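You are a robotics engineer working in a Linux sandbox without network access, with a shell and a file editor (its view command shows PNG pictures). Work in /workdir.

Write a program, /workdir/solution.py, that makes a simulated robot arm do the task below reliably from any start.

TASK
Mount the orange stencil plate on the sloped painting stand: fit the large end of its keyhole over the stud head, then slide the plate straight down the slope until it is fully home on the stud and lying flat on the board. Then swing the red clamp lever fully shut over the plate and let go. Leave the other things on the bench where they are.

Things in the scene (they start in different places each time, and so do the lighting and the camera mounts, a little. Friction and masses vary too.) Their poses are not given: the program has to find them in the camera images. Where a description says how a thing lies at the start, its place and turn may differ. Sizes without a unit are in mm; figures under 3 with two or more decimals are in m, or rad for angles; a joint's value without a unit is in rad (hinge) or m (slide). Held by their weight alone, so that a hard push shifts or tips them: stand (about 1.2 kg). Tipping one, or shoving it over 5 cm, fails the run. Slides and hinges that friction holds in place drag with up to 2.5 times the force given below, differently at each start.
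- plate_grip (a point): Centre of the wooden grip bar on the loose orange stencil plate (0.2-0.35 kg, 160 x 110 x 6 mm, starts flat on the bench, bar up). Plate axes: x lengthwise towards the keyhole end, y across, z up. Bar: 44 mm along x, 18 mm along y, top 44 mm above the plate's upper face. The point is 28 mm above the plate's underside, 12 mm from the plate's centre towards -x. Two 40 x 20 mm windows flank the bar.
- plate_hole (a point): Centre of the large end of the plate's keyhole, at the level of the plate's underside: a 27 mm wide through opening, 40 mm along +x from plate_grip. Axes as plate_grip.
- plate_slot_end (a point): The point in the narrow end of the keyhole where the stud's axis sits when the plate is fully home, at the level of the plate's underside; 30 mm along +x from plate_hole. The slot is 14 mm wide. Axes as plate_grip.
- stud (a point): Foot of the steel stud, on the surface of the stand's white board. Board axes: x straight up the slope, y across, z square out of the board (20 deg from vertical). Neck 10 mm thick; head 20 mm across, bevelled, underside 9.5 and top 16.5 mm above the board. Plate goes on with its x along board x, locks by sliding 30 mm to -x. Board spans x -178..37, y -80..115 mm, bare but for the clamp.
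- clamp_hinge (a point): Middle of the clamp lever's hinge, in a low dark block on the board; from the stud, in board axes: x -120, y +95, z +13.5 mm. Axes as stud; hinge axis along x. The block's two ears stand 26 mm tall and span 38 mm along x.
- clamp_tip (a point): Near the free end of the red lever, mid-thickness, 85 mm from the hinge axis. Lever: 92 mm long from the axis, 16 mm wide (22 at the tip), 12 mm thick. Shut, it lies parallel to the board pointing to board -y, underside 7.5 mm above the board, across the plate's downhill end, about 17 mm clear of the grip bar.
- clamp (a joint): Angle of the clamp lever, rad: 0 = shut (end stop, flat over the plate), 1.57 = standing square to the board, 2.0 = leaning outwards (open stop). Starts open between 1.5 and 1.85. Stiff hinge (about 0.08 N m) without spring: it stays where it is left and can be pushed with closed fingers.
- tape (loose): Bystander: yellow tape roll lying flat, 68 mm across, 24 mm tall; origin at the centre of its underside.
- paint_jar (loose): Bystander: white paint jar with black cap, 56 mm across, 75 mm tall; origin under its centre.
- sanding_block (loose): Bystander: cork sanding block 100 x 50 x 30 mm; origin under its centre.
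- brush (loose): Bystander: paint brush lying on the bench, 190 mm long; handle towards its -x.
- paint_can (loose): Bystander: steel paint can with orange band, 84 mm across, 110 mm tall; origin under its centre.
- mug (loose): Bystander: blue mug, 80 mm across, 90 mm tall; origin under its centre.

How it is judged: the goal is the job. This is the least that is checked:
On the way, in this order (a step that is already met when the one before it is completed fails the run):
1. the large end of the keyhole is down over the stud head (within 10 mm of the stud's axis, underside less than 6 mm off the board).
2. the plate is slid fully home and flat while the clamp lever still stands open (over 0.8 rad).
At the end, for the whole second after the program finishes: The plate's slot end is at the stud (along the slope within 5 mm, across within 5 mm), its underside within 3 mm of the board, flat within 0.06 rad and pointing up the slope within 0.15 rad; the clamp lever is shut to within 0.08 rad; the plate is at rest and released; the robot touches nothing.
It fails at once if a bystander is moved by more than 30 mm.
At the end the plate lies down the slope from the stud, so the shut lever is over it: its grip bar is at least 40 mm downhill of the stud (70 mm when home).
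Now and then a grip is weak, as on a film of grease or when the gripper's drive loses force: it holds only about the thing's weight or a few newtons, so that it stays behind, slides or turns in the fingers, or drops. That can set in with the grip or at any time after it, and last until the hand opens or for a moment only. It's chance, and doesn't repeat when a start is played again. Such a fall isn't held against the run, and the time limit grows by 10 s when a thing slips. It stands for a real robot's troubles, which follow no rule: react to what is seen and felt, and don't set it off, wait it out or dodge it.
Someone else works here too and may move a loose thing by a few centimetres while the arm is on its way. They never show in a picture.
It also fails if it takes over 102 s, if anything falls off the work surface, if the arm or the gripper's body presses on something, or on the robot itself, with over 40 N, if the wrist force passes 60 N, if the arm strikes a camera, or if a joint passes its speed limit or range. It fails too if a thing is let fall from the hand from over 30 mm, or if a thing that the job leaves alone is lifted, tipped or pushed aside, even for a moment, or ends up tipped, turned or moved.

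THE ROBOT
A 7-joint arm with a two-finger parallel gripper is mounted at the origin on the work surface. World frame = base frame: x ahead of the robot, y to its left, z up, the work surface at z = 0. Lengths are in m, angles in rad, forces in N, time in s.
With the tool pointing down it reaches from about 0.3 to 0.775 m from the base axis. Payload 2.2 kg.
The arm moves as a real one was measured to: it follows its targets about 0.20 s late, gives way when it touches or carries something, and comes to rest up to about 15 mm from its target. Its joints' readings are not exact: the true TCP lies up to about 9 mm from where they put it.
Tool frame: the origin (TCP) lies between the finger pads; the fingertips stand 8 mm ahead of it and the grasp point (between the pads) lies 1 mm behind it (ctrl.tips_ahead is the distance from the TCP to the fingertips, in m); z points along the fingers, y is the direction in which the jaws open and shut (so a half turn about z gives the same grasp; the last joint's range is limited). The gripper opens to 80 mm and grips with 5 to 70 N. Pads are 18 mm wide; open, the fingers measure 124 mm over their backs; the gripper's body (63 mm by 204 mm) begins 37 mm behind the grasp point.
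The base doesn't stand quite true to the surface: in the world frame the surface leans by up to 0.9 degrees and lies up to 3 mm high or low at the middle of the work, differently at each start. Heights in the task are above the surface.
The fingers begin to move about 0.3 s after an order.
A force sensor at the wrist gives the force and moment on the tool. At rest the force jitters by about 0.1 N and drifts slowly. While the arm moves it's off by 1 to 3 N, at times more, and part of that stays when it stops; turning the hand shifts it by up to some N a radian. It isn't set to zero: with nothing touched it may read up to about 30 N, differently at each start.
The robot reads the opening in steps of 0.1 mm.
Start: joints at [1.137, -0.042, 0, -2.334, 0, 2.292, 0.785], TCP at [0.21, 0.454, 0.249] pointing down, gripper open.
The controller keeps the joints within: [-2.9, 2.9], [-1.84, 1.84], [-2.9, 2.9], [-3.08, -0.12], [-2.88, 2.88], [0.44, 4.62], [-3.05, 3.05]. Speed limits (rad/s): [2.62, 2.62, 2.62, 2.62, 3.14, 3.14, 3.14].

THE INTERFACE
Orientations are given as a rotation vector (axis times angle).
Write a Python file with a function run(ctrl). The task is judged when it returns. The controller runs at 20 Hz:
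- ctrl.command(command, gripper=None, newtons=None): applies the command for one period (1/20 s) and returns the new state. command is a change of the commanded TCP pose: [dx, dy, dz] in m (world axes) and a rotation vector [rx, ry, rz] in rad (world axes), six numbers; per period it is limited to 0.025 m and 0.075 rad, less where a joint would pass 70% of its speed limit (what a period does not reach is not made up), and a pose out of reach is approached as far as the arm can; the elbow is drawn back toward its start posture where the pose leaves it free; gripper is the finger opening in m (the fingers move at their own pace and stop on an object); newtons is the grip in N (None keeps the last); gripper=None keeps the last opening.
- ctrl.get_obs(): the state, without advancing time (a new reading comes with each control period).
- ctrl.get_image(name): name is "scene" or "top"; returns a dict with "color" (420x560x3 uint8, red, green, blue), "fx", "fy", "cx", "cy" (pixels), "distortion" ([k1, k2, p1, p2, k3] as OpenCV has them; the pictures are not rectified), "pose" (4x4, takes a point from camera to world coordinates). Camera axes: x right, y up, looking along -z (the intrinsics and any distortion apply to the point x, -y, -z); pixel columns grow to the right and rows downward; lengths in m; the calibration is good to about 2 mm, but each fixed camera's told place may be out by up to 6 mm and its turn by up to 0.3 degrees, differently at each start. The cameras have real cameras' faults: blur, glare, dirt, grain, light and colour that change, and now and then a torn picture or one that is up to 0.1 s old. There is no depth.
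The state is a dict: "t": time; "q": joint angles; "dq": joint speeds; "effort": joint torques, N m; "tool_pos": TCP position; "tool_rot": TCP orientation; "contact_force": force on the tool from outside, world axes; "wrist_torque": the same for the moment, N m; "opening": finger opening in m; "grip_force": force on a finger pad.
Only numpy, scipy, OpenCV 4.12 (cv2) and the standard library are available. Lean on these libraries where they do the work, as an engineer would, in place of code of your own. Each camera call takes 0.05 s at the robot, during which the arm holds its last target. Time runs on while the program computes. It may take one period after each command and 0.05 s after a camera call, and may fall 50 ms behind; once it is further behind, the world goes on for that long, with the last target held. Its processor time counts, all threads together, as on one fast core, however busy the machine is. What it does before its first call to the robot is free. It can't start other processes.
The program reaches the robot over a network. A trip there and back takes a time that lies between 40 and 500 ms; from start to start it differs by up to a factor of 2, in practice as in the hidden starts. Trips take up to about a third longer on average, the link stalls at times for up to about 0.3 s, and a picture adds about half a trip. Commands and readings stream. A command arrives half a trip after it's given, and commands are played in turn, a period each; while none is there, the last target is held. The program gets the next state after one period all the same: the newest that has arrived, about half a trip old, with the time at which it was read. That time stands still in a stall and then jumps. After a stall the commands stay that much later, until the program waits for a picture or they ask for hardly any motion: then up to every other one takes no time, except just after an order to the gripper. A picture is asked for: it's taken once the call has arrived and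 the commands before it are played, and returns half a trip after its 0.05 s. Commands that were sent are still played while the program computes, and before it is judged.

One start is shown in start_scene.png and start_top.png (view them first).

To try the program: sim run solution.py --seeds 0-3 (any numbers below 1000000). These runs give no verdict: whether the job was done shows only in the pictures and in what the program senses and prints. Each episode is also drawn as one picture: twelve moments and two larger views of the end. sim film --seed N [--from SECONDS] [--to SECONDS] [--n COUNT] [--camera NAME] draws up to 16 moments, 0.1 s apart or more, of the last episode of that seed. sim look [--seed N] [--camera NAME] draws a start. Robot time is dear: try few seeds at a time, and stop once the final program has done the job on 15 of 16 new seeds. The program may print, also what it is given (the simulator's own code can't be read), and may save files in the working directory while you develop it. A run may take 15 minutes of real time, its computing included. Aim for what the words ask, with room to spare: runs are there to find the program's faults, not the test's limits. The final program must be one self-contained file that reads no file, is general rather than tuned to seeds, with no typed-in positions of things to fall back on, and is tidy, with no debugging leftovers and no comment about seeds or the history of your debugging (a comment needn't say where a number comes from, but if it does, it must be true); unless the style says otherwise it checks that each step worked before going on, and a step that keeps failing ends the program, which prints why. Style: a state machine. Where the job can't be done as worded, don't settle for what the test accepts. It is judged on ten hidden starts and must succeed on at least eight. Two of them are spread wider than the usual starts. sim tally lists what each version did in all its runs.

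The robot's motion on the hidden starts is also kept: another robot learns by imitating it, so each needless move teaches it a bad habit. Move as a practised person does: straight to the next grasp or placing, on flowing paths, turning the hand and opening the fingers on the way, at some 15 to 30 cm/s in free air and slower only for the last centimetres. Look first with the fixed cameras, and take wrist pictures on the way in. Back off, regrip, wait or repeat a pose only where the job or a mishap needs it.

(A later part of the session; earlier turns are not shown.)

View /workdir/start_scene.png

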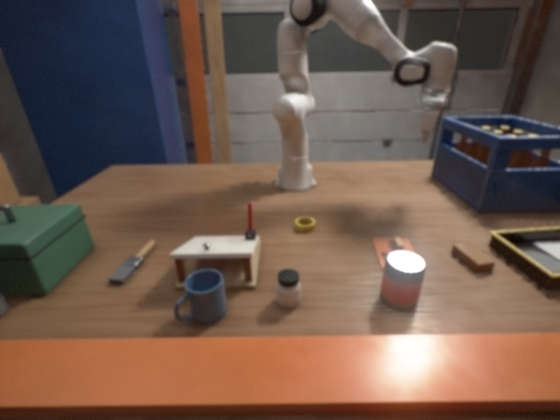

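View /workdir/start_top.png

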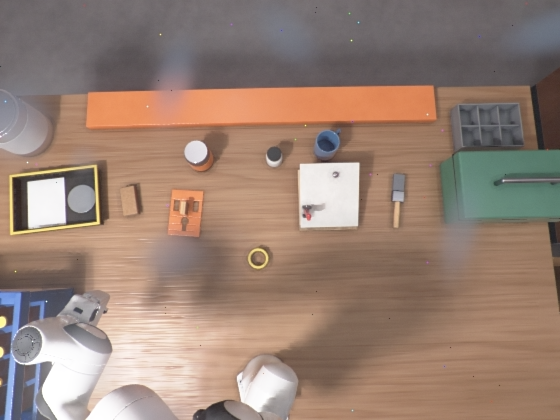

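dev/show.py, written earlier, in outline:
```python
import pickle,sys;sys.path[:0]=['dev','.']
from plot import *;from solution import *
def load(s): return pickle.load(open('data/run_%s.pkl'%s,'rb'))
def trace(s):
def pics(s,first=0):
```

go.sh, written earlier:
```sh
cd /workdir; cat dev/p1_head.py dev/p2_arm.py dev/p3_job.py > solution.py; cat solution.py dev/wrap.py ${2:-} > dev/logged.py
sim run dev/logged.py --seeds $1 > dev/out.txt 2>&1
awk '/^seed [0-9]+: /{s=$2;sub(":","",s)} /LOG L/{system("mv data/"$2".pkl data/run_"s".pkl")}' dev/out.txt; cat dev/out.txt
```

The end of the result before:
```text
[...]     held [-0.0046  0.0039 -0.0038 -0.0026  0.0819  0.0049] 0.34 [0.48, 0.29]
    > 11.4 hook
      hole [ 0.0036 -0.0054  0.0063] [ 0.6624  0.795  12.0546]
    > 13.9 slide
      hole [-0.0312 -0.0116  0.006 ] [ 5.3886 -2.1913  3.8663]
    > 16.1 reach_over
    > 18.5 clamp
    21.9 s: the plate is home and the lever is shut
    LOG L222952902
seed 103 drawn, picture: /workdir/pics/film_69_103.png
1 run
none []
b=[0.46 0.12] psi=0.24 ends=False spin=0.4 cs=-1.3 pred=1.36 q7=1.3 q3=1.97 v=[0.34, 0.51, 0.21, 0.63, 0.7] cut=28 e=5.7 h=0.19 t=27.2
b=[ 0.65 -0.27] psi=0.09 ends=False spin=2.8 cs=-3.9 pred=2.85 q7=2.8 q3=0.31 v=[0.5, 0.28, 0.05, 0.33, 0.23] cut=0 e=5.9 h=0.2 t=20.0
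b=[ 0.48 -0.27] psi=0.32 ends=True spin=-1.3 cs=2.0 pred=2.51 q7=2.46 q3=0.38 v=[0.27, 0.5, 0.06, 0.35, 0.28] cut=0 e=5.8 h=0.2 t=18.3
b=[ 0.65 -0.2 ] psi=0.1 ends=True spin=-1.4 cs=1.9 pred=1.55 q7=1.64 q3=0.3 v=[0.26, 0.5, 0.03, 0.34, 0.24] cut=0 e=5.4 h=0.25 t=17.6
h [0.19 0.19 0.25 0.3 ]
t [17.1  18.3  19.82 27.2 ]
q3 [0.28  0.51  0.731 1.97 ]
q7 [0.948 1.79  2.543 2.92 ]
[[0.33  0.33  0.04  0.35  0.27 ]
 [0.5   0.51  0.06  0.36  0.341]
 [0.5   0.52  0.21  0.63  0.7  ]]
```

```bash
cd /workdir && md5sum solution.py && sim run solution.py --seeds 200-207
```

```text
327fab82fe637c3a831e4d758c02bdd3  solution.py
seed 200: ran (26.03 s, 1.04 s of it while the program computed)
  peaks (forces smoothed over 0.04 s; joint_speed as a share of its limit): {'wrist_N': 12.86, 'joint_speed': 0.52}
  printed:
    24.6 s: the plate is home and the lever is shut
seed 201: ran (23.45 s, 1.12 s of it while the program computed)
  peaks (forces smoothed over 0.04 s; joint_speed as a share of its limit): {'wrist_N': 17.52, 'joint_speed': 0.49}
  printed:
    22.0 s: the plate is home and the lever is shut
seed 202: ran (23.77 s, 1.12 s of it while the program computed)
  peaks (forces smoothed over 0.04 s; joint_speed as a share of its limit): {'wrist_N': 12.69, 'joint_speed': 0.42}
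  printed:
    22.4 s: the plate is home and the lever is shut
seed 203: ran (43.4 s, 3.58 s of it while the program computed)
  peaks (forces smoothed over 0.04 s; joint_speed as a share of its limit): {'wrist_N': 13.6, 'joint_speed': 0.5}; upsets: ['plate was moved 23 mm at 5.3 s']
  printed:
    6.6 s: the plate has been moved
    11.2 s: the fingers did not close on the bar
    42.0 s: the plate is home and the lever is shut
seed 204: ran (70.72 s, 4.2 s of it while the program computed)
  peaks (forces smoothed over 0.04 s; joint_speed as a share of its limit): {'wrist_N': 42.55, 'joint_speed': 0.49}
  printed:
    22.3 s: the lever stands at 1.48 rad
    25.4 s: the plate is not home
    40.9 s: the plate stuck 11 mm short of home
    50.5 s: the lever stands at 1.72 rad
    53.7 s: the plate is not home
    69.3 s: the plate is home and the lever is shut
seed 205: ran (27.22 s, 1.23 s of it while the program computed)
  peaks (forces smoothed over 0.04 s; joint_speed as a share of its limit): {'wrist_N': 18.33, 'joint_speed': 0.51}; upsets: ['plate was moved 21 mm at 5.3 s']
  printed:
    6.7 s: the plate has been moved
    25.8 s: the plate is home and the lever is shut
seed 206: ran (24.4 s, 1.22 s of it while the program computed)
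  peaks (forces smoothed over 0.04 s; joint_speed as a share of its limit): {'wrist_N': 13.66, 'joint_speed': 0.43}; upsets: ['plate was moved 22 mm at 4.9 s']
  printed:
    6.0 s: the plate has been moved
    23.0 s: the plate is home and the lever is shut
seed 207: ran (25.25 s, 1.19 s of it while the program computed)
  peaks (forces smoothed over 0.04 s; joint_speed as a share of its limit): {'wrist_N': 18.38, 'joint_speed': 0.49}; upsets: ['plate was moved 16 mm at 4.5 s']
  printed:
    6.2 s: the plate has been moved
    23.8 s: the plate is home and the lever is shut
seed 200 drawn, picture: /workdir/pics/film_77_200.png
seed 201 drawn, picture: /workdir/pics/film_77_201.png
seed 202 drawn, picture: /workdir/pics/film_77_202.png
seed 203 drawn, picture: /workdir/pics/film_77_203.png
seed 204 drawn, picture: /workdir/pics/film_77_204.png
seed 205 drawn, picture: /workdir/pics/film_77_205.png
seed 206 drawn, picture: /workdir/pics/film_77_206.png
seed 207 drawn, picture: /workdir/pics/film_77_207.png
8 run
```

View /workdir/pics/film_77_204.png

View /workdir/pics/film_77_203.png

```bash
cd /workdir && sim film --seed 204 --from 14 --to 25 --n 16 --camera scene; sim film --seed 203 --from 4 --to 26 --n 16 --camera scene
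```

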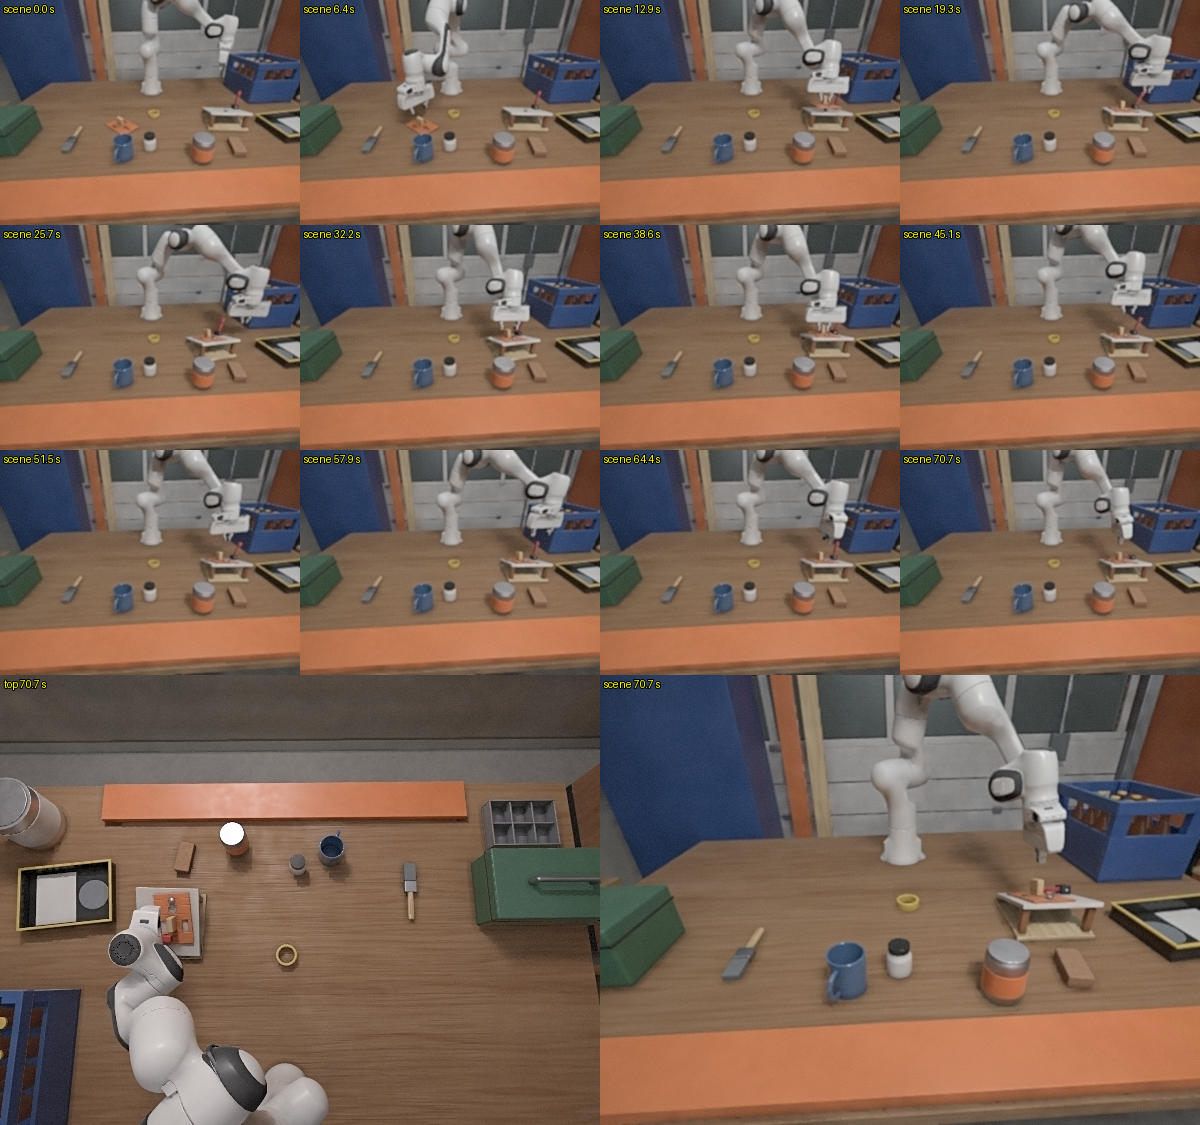

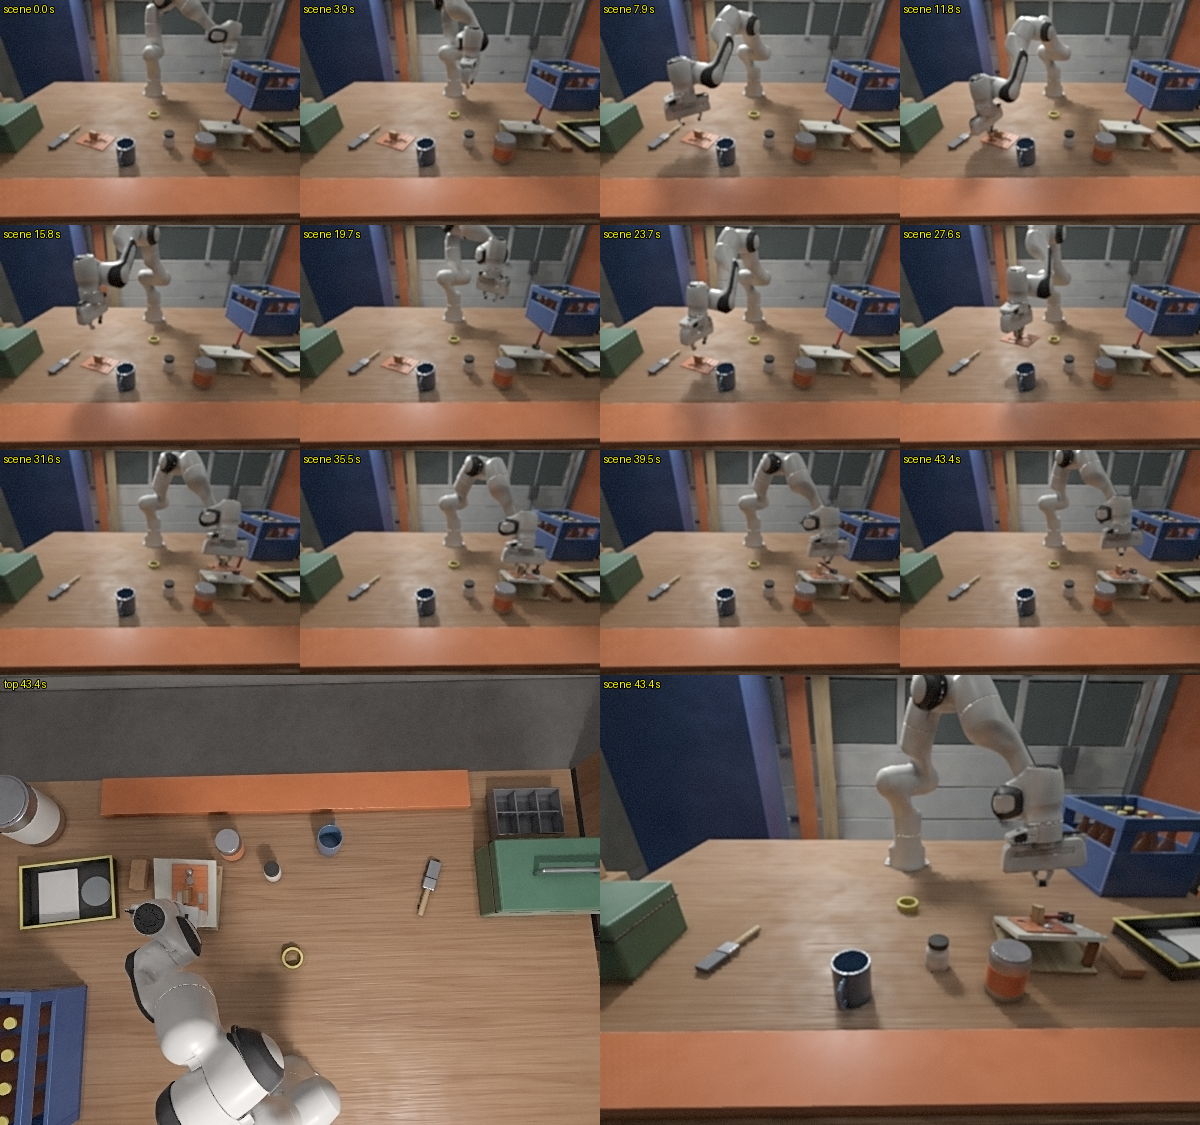

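```text
picture: /workdir/pics/part_1_204.png
picture: /workdir/pics/part_2_203.png
```

View /workdir/pics/part_1_204.png

```bash
cd /workdir && bash dev/go.sh 203-204 dev/inj_p.py; python dev/show.py 204
```

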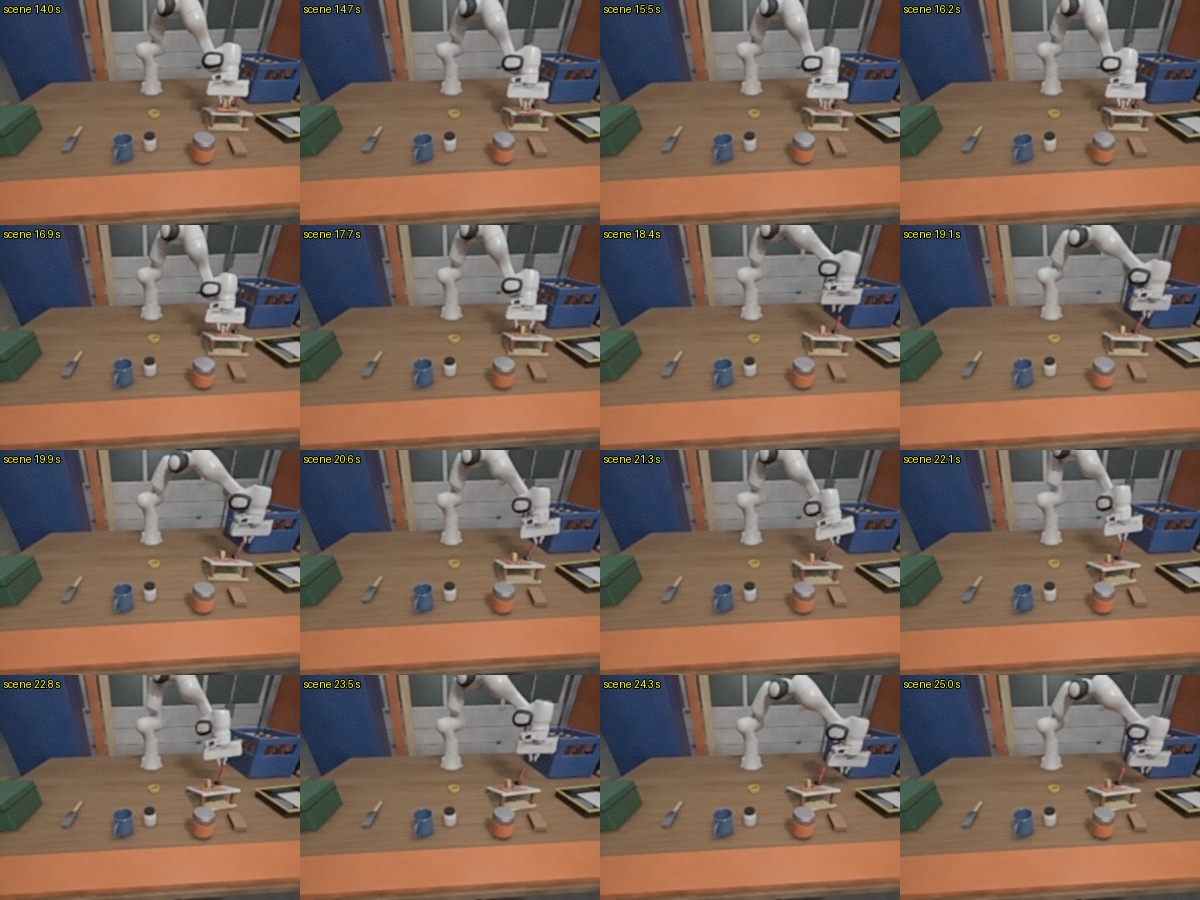

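```text
seed 203: ran (42.9 s, 2.98 s of it while the program computed)
  peaks (forces smoothed over 0.04 s; joint_speed as a share of its limit): {'wrist_N': 13.11, 'joint_speed': 0.5}; upsets: ['plate was moved 23 mm at 5.2 s']
  printed:
    > 0.0 survey
    > 0.8 approach
    room [np.float64(0.15), np.float64(0.087), np.float64(0.15), np.float64(0.087)] [array([0.7324, 0.1961]), array([ 0.7478, -0.132 ]), array([0.6468, 0.0563])] [ 0.6033 -0.32    0.0002] 1.1665069775761627
    grasp 0.018 0.02951540325052182 -1.3025889065812024
    6.5 s: the plate has been moved
    > 6.5 grasp
    11.0 s: the fingers did not close on the bar
    > 11.0 recover
    room [np.float64(0.131), np.float64(0.078), np.float64(0.131), np.float64(0.078)] [array([0.7294, 0.1886]), array([ 0.7478, -0.132 ]), array([0.6468, 0.0563])] [ 0.5933 -0.3008 -0.0057] 1.1622826517628169
    grasp 0.018 2.1262906929735257 -1.2994184388599679
    > 18.4 approach
    room [np.float64(0.131), np.float64(0.078), np.float64(0.131), np.float64(0.078)] [array([0.7294, 0.1886]), array([ 0.7478, -0.132 ]), array([0.6468, 0.0563])] [ 0.5933 -0.3008 -0.0057] 1.1622826517628169
    grasp 0.018 2.1262906929735257 -1.2994184388599679
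    > 23.4 grasp
    > 25.6 carry
    > 29.1 align
    held [-0.0114  0.0004  0.0117  0.0039 -0.0071  0.0164] 0.47 [0.73, 0.33]
    held [-0.0121  0.0021  0.0103  0.0008  0.0355  0.0159] 0.42 [0.74, 0.27]
    > 30.2 hook
      hole [ 0.0005  0.0005 -0.0012] [ 0.0529 -0.2456  2.8614]
    > 32.5 slide
      hole [-0.0308  0.0036 -0.0012] [5.2097 0.5171 6.5562]
    > 34.7 reach_over
    > 37.2 clamp
    41.5 s: the plate is home and the lever is shut
    LOG L223175210
seed 204: ran (24.67 s, 1.02 s of it while the program computed)
  peaks (forces smoothed over 0.04 s; joint_speed as a share of its limit): {'wrist_N': 17.82, 'joint_speed': 0.49}
  printed:
    > 0.0 survey
    > 0.8 approach
    room [np.float64(0.121), np.float64(0.098), np.float64(0.121), np.float64(0.098)] [array([0.7822, 0.1597]), array([ 0.7423, -0.1595]), array([ 0.6961, -0.049 ])] [ 0.5068 -0.2018 -0.0005] 0.7785223582473936
    grasp 0.018 -0.3584716162435013 -0.9144865548394843
    > 5.8 grasp
    > 7.9 carry
    > 11.3 align
    held [-0.0033  0.0041 -0.0093 -0.0054 -0.0061  0.0063] 0.59 [0.73, 0.48]
    held [-0.0032  0.0048 -0.0106 -0.007  -0.0281 -0.0033] 0.59 [0.73, 0.48]
    > 12.4 hook
      hole [0.001  0.0012 0.001 ] [-0.359  -0.44    3.2082]
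    > 14.4 slide
      hole [-0.033   0.0022 -0.0003] [5.6574 0.3578 2.2932]
    > 17.0 reach_over
    > 19.4 clamp
    23.2 s: the plate is home and the lever is shut
    LOG L223155777
seed 203 drawn, picture: /workdir/pics/film_79_203.png
seed 204 drawn, picture: /workdir/pics/film_79_204.png
2 run
[('survey', 0, 0.0), ('approach', 0, 0.85), ('grasp', 67, 5.8), ('carry', 106, 7.8667), ('align', 175, 11.3), ('hook', 175, 12.3667), ('slide', 212, 14.425), ('reach_over', 264, 17.0083), ('clamp', 300, 19.45)]
```

```bash
cd /workdir && python - <<'E'
import cv2,numpy as np
im=cv2.imread('pics/part_1_204.png');o=[]
for k in range(4,16):
    r,c=divmod(k,4);t=im[r*225:(r+1)*225,c*300:(c+1)*300][45:140,180:285]
    o.append(cv2.resize(t,None,fx=4.5,fy=4.5,interpolation=cv2.INTER_CUBIC))
cv2.imwrite('dev/z.png',np.vstack([np.hstack(o[i:i+4]) for i in (0,4,8)]))
E
sim film --seed 204 --from 17 --to 22.5 --n 12 --camera scene
```

View /workdir/dev/z.png

View /workdir/dev/p.png

View /workdir/dev/q.png

```text
picture: /workdir/pics/part_3_204.png
```

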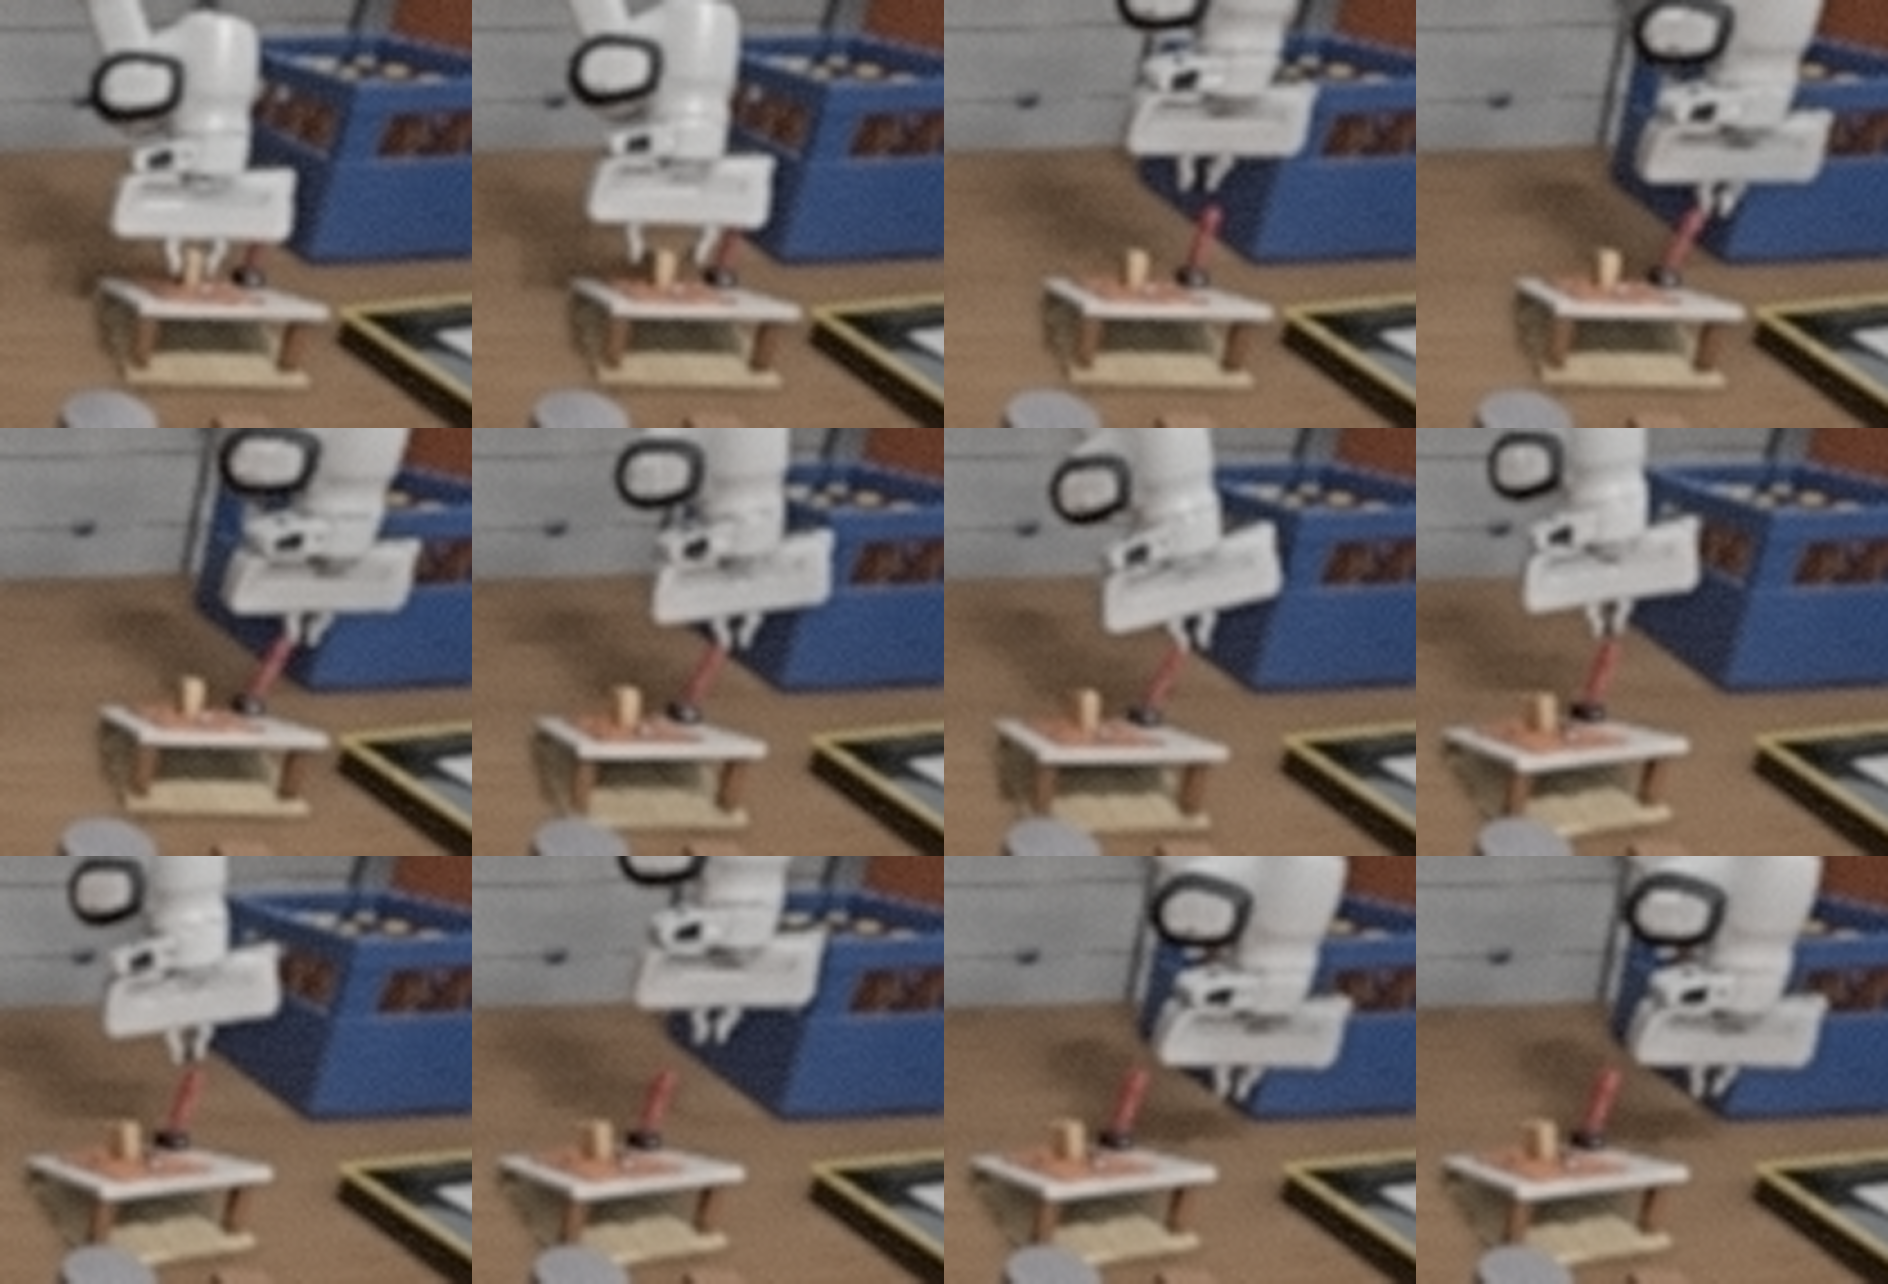

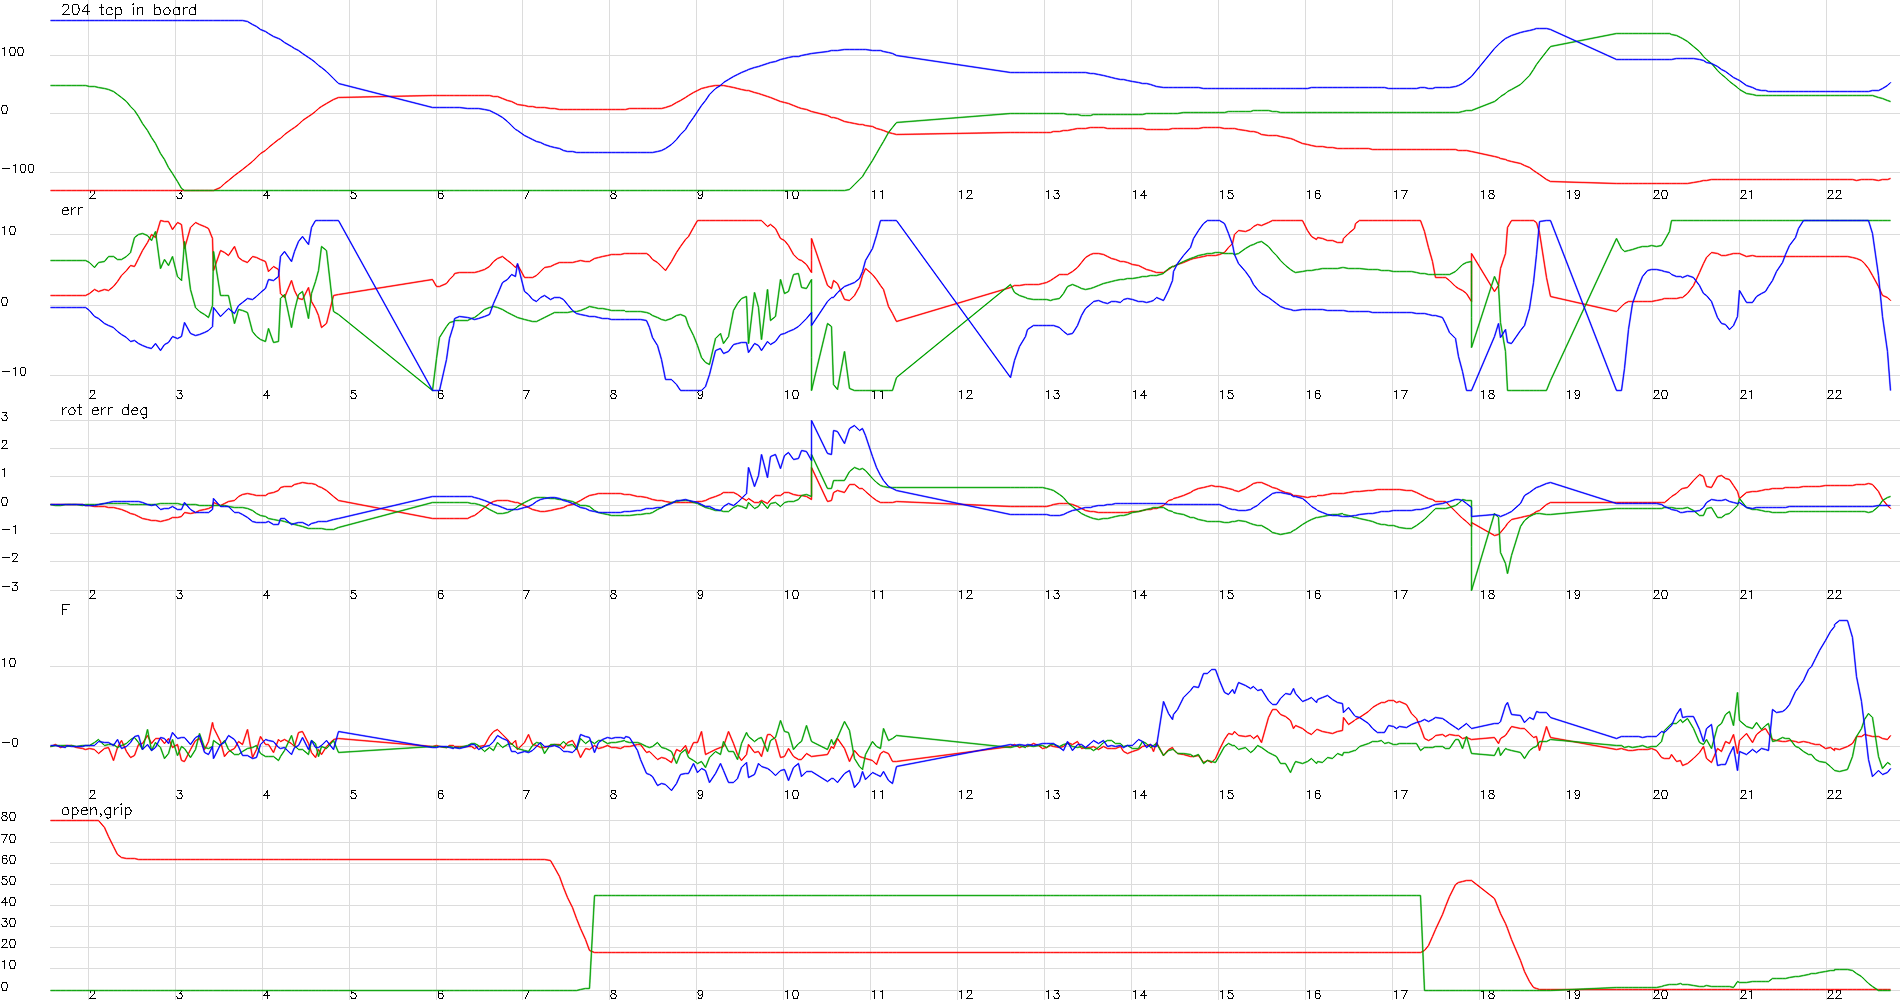

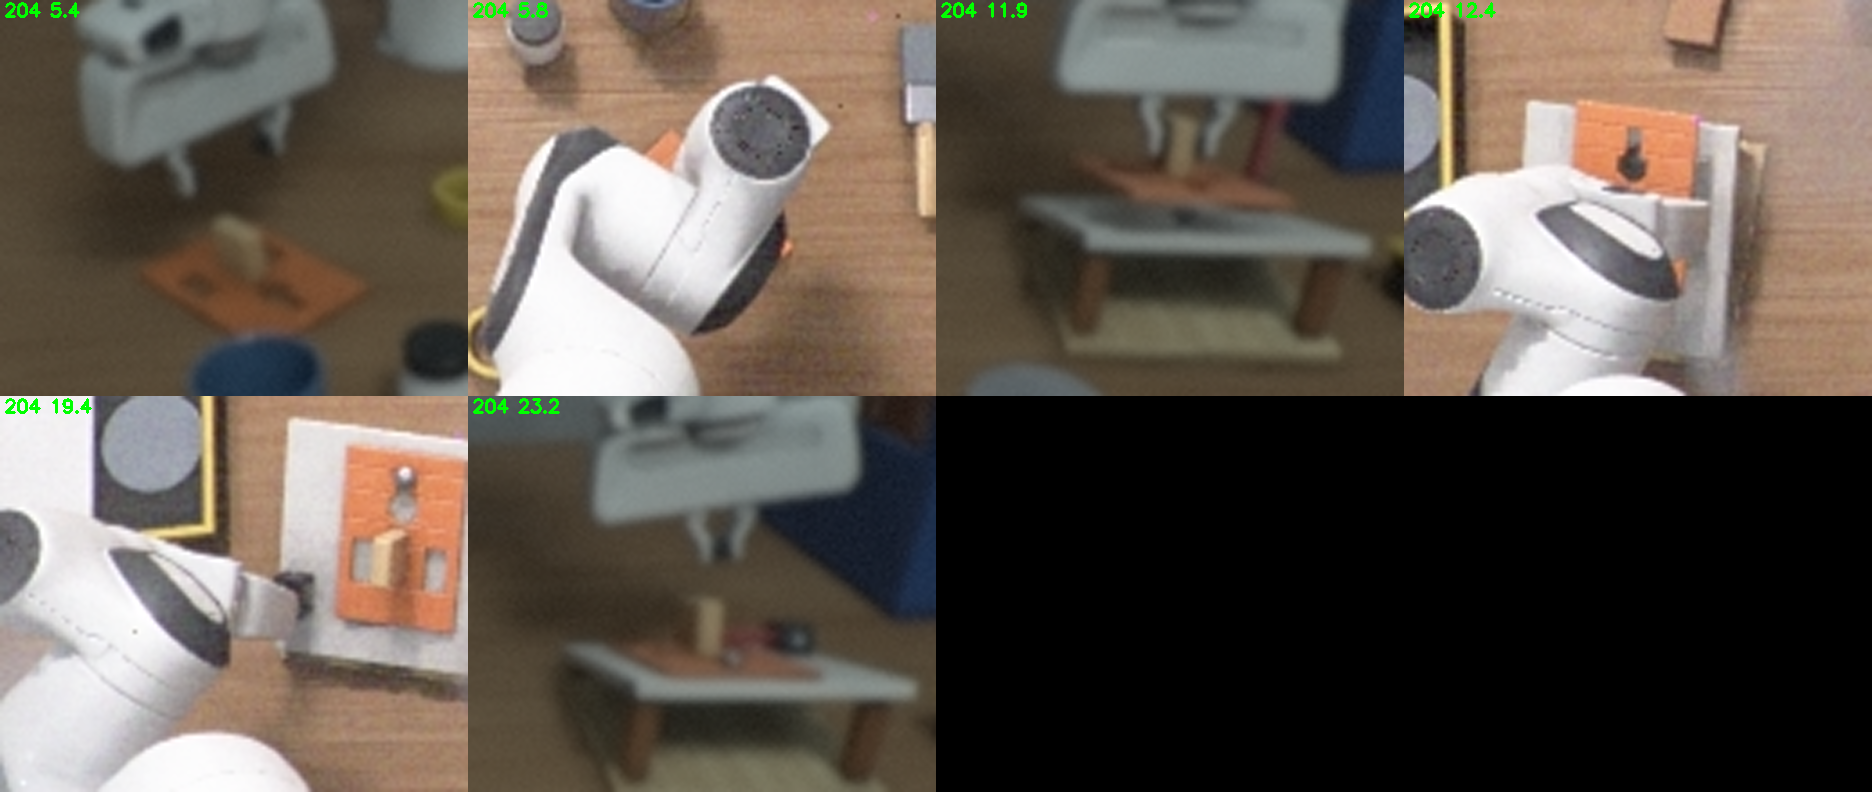

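```bash
cd /workdir && cat > /tmp/lv.py <<'E'
import sys;sys.path[:0]=['dev','.']
from show import *
np.set_printoptions(precision=3,suppress=True,linewidth=200)
ims=[]
for s in sys.argv[1:]:
    L=load(s);E=L['end'];B=E['board']
    print(s,[ (p[4]['lever']) for p in L['pics']],E['offset'],B[:3,3],heading(B))
    for p in [p for p in L['pics'] if p[0]=='scene'][:2]:
        v=View(p[1],E['cameras']['scene']);a=lever_angle(v,B);print(a)
        c=v.project(apply(B,[HINGE+[0,0,.04]]))[0][0].astype(int)-[25,28];im=cv2.resize(cv2.convertScaleAbs(p[1]['color'][c[1]:c[1]+55,c[0]:c[0]+50,::-1],alpha=1.8),None,fx=9,fy=9,interpolation=cv2.INTER_CUBIC)
        for ang,col in ((a,(0,255,0)),(1.85,(255,255,0))):
            for u in v.project(apply(B,lever_points(ang,np.linspace(0,.092,6))))[0]:cv2.circle(im,tuple(((u-c+.5)*9).astype(int)),3,col,-1)
        ims.append(im)
    ev=L['ev'];k=[i for i,e in enumerate(ev) if e[0]=='clamp'][0];Bi=inv(B)
    if s=='204':
      for i in range(ev[k-1][1],ev[k][1]+40,2):
        g,_,t,o,z=L['steps'][i];print(i,round(o['t'],2),apply(Bi,g[:3,3])-E['offset'],apply(Bi,outwards(pose(o['tool_pos']),-SHORTFALL)[:3,3])-E['offset'],(np.array(o['contact_force'])-z)@B[:3,:3],t[:3]@B[:3,:3],round(o['opening'],3))
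tile(ims,'dev/q.png')
E
python /tmp/lv.py 204 203
```

View /workdir/dev/q.png

```text
204 [None, None, np.float64(1.5200000000000002), np.float64(1.5200000000000002), np.float64(1.5200000000000002), np.float64(1.5200000000000002), np.float64(1.5200000000000002), np.float64(1.5200000000000002)] [ 0.    -0.002  0.   ] [0.565 0.356 0.092] -0.13596419659209058
1.5200000000000002
1.5200000000000002
264 17.05 [-0.064  0.     0.046] [-0.065 -0.     0.045] [5.544 0.238 2.182] [-0.001  0.003  0.001] 0.018
266 17.17 [-0.064  0.     0.048] [-0.065 -0.     0.045] [5.255 0.37  2.39 ] [-0.004  0.003  0.001] 0.018
268 17.27 [-0.065  0.     0.056] [-0.065 -0.     0.045] [3.518 0.334 2.975] [-0.005  0.003  0.001] 0.018
270 17.38 [-0.065  0.001  0.069] [-0.065 -0.     0.045] [ 1.033 -0.101  3.384] [-0.005  0.003  0.001] 0.018
272 17.47 [-0.067  0.004  0.086] [-0.065  0.     0.045] [ 1.032 -0.108  3.411] [-0.005  0.003  0.001] 0.025
274 17.57 [-0.07   0.01   0.102] [-0.065  0.     0.045] [ 1.54  -0.031  3.551] [-0.004  0.003  0.   ] 0.036
276 17.66 [-0.075  0.02   0.115] [-0.065  0.     0.046] [ 1.535 -0.266  2.834] [-0.003  0.003  0.   ] 0.044
278 17.76 [-0.082  0.034  0.126] [-0.066  0.001  0.05 ] [1.338 0.916 2.151] [-0.003  0.002  0.001] 0.051
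280 17.85 [-0.091  0.055  0.136] [-0.067  0.003  0.058] [1.087 1.261 2.882] [-0.003  0.002  0.001] 0.052
282 17.91 [-0.099  0.078  0.142] [-0.069  0.004  0.065] [ 0.909 -0.864  2.28 ] [-0.003  0.002  0.001] 0.052
284 17.91 [-0.107  0.098  0.143] [-0.069  0.004  0.065] [ 0.909 -0.864  2.28 ] [-0.003  0.002  0.001] 0.052
286 18.18 [-0.112  0.114  0.138] [-0.077  0.019  0.112] [ 1.15  -1.188  2.835] [-0.003  0.002  0.001] 0.043
288 18.25 [-0.116  0.124  0.13 ] [-0.081  0.027  0.123] [ 1.026 -1.094  3.1  ] [-0.003  0.002  0.001] 0.036
290 18.32 [-0.119  0.13   0.116] [-0.083  0.035  0.132] [ 1.681 -0.353  5.476] [-0.003  0.002  0.001] 0.029
292 18.48 [-0.12   0.132  0.102] [-0.089  0.048  0.139] [ 2.257 -0.727  3.898] [-0.003  0.002  0.001] 0.014
294 18.57 [-0.12   0.132  0.093] [-0.096  0.064  0.143] [ 1.576 -0.587  3.605] [-0.003  0.002  0.001] 0.004
296 18.66 [-0.12   0.131  0.089] [-0.104  0.081  0.147] [ 1.196 -0.067  4.414] [-0.003  0.002  0.001] 0.001
298 18.77 [-0.12   0.131  0.088] [-0.115  0.104  0.147] [2.535 0.661 4.252] [-0.003  0.002  0.001] 0.0
300 19.58 [-0.12   0.131  0.088] [-0.123  0.135  0.094] [-0.405  0.135  1.009] [-0.003  0.002  0.001] 0.0
302 19.68 [-0.12   0.129  0.088] [-0.123  0.135  0.094] [-0.408 -0.184  1.214] [-0.002  0.002  0.001] 0.0
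304 19.77 [-0.12   0.121  0.09 ] [-0.123  0.135  0.094] [-0.542 -0.119  1.216] [-0.002  0.002  0.001] 0.0
306 19.88 [-0.12   0.109  0.091] [-0.123  0.135  0.094] [-0.429  0.063  1.099] [-0.001  0.002  0.001] 0.0
308 19.98 [-0.12   0.094  0.09 ] [-0.123  0.135  0.094] [-0.269 -0.069  1.209] [-0.001  0.002  0.001] 0.0
310 20.09 [-0.12   0.079  0.089] [-0.122  0.134  0.094] [-1.454  0.605  1.813] [-0.001  0.002  0.001] 0.0
312 20.18 [-0.12   0.064  0.085] [-0.122  0.134  0.094] [-1.537  2.617  2.376] [-0.001  0.002  0.001] 0.0
314 20.27 [-0.12   0.051  0.079] [-0.122  0.131  0.095] [-1.878  2.813  4.013] [-0.001  0.002  0.001] 0.0
316 20.34 [-0.12   0.038  0.071] [-0.122  0.126  0.096] [-2.361  3.041  3.651] [-0.001  0.002  0.001] 0.0
318 20.47 [-0.12   0.028  0.06 ] [-0.12   0.113  0.095] [-1.48   2.222  3.751] [-0.001  0.002  0.001] 0.0
320 20.58 [-0.12   0.023  0.048] [-0.117  0.095  0.091] [0.027 0.174 0.543] [-0.001  0.002  0.001] 0.0
322 20.67 [-0.12   0.022  0.041] [-0.116  0.082  0.086] [-2.051 -0.284  2.772] [-0.001  0.002  0.001] 0.0
324 20.79 [-0.12   0.021  0.037] [-0.116  0.065  0.077] [-0.594  2.813 -2.307] [-0.001  0.002  0.001] 0.0
326 20.88 [-0.12   0.021  0.035] [-0.116  0.053  0.068] [ 0.361  4.321 -0.995] [-0.001  0.002  0.001] 0.0
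328 20.97 [-0.12   0.021  0.032] [-0.116  0.042  0.06 ] [-0.929  6.708 -2.991] [-0.001  0.002  0.001] 0.0
330 21.07 [-0.12   0.021  0.03 ] [-0.117  0.033  0.05 ] [ 1.662  2.477 -1.016] [-0.001  0.002  0.001] 0.0
332 21.19 [-0.12   0.02   0.027] [-0.117  0.03   0.043] [ 1.445  2.941 -0.806] [-0.001  0.002  0.001] 0.0
334 21.29 [-0.12   0.02   0.025] [-0.117  0.029  0.041] [ 2.177  2.568 -0.359] [-0.002  0.002  0.001] 0.0
336 21.38 [-0.12   0.02   0.022] [-0.117  0.029  0.04 ] [0.884 0.645 4.644] [-0.003  0.002  0.001] 0.0
338 21.49 [-0.12  0.02  0.02] [-0.117  0.029  0.04 ] [0.618 1.105 4.321] [-0.003  0.002  0.001] 0.0
203 [None, None, np.float64(2.0200000000000005), np.float64(2.0200000000000005), np.float64(2.0200000000000005), np.float64(2.0200000000000005), np.float64(2.0200000000000005), np.float64(2.0200000000000005), np.float64(2.0200000000000005), np.float64(2.0200000000000005), np.float64(2.0200000000000005), np.float64(2.0200000000000005), np.float64(2.0200000000000005), np.float64(2.0200000000000005)] [ 0.005  0.003 -0.   ] [0.636 0.306 0.093] -0.13713578709715105
2.0200000000000005
2.0200000000000005
```

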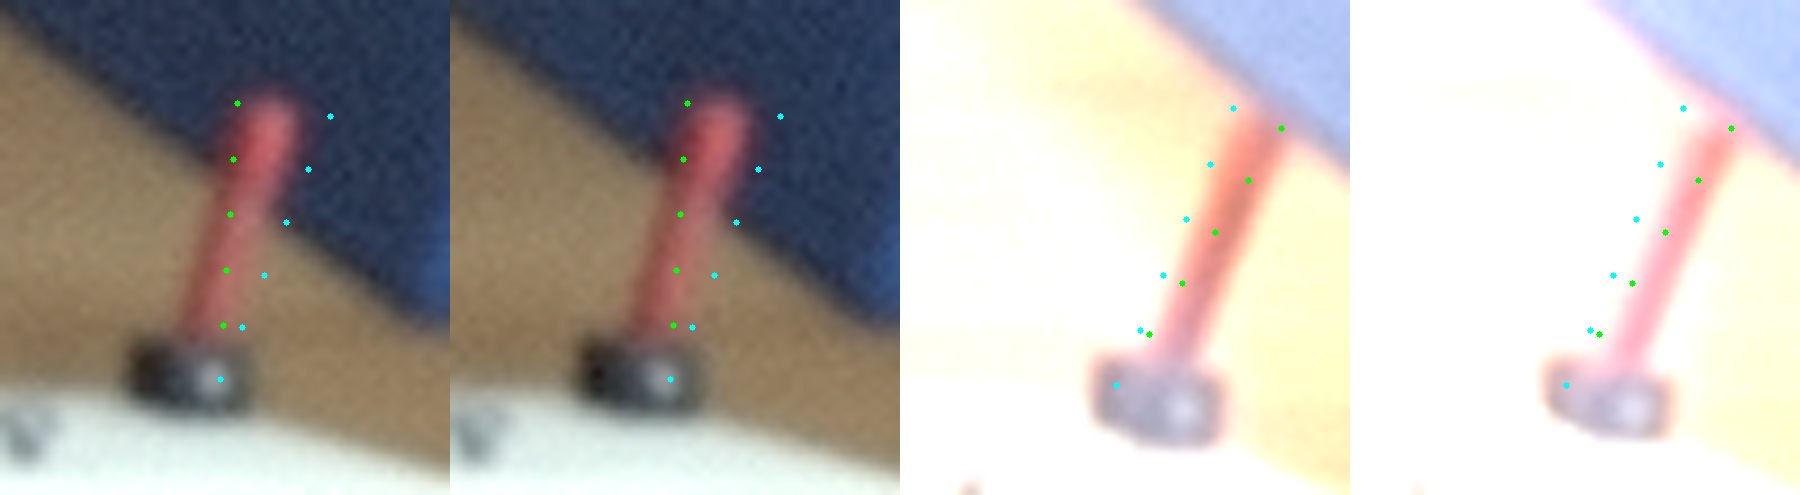

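```bash
cd /workdir && ls data | head -100 | tr '\n' ' '; cat dev/grab.py; cat > /tmp/sv.py <<'E'
import sys;sys.path[:0]=['dev','.']
from show import *
np.set_printoptions(precision=1,suppress=True,linewidth=200)
ims=[]
for s in sys.argv[1:]:
    L=load(s);sn=L['pics'][2][4];B=Body(BOARD,sn['board']);P=Body(PLATE,sn['plate'])
    for p in L['pics'][:2]:
        raw,v=View(p[1]),View(p[1],sn['cameras'][p[0]]);print(s,p[0],difference(v.frame,raw.frame)*1e3,quality(B,[v],NOTHING),quality(P,[v],NOTHING))
        for b in (B,P):
            c=v.outline(b,NOTHING)[2][:,0].mean(0).astype(int)-[60,45];im=cv2.resize(p[1]['color'][c[1]:c[1]+90,c[0]:c[0]+120,::-1],(480*2,360*2),interpolation=cv2.INTER_CUBIC)
            for w,col in ((v,(0,255,0)),(raw,(255,0,255))):
                for u in w.outline(b,NOTHING)[2][:,0]:cv2.circle(im,tuple(((u-c+.5)*8).astype(int)),3,col,-1)
            ims.append(cv2.resize(im,None,fx=.66,fy=.66,interpolation=cv2.INTER_AREA))
    ims.pop()
tile(ims,'dev/q.png',3)
E
python /tmp/sv.py 204 203
```

View /workdir/dev/q.png

```text
a_1799220263589.pkl a_1799220263962.pkl a_1799220689960.pkl g_1799220073951.pkl g_1799220074205.pkl g_1799220095399.pkl g_1799220095708.pkl g_1799220095787.pkl g_1799220097328.pkl g_1799220105061.pkl g_1799220106247.pkl g_1799220106555.pkl g_1799220108119.pkl g_1799220114897.pkl g_1799220116228.pkl g_1799220117507.pkl g_1799220118052.pkl run_0.pkl run_1.pkl run_10.pkl run_103.pkl run_11.pkl run_12.pkl run_13.pkl run_14.pkl run_15.pkl run_16.pkl run_17.pkl run_18.pkl run_19.pkl run_2.pkl run_20.pkl run_203.pkl run_204.pkl run_21.pkl run_22.pkl run_23.pkl run_24.pkl run_25.pkl run_26.pkl run_27.pkl run_28.pkl run_29.pkl run_3.pkl run_30.pkl run_31.pkl run_32.pkl run_33.pkl run_34.pkl run_35.pkl run_36.pkl run_37.pkl run_38.pkl run_39.pkl run_4.pkl run_40.pkl run_5.pkl run_6.pkl run_7.pkl run_8.pkl run_9.pkl import pickle, time, os, numpy as np
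def run(ctrl):
    o=ctrl.get_obs(); print(o); print([a for a in dir(ctrl) if not a.startswith('_')], ctrl.tips_ahead)
    d={'obs':o,'top':[],'scene':[]}
    for i in range(4):
        for n in ('top','scene'):
            d[n].append(ctrl.get_image(n)); print(n, ctrl.get_obs()['t'])
    for n in ('top','scene'):
        print({k:v for k,v in d[n][0].items() if k!='color'})
    pickle.dump(d,open('/workdir/data/g_%d.pkl'%(time.time()*1000),'wb'))
204 scene [-1.4 -1.1 -2.7 -0.3 -3.4  1.3] 0.6450668786062294 0.58784843481455
204 top [ 1.3  1.   3.6  2.1 -1.4 -0.7] 0.7248435318116907 0.7755336045749155
203 scene [ 3.4  4.8  0.7  2.3  4.9 -2. ] 0.6271846443347463 0.26984537887144383
203 top [-3.2 -4.6 -1.  -2.6  1.9 -0.5] 0.7884094850871843 0.7635009756314842
```

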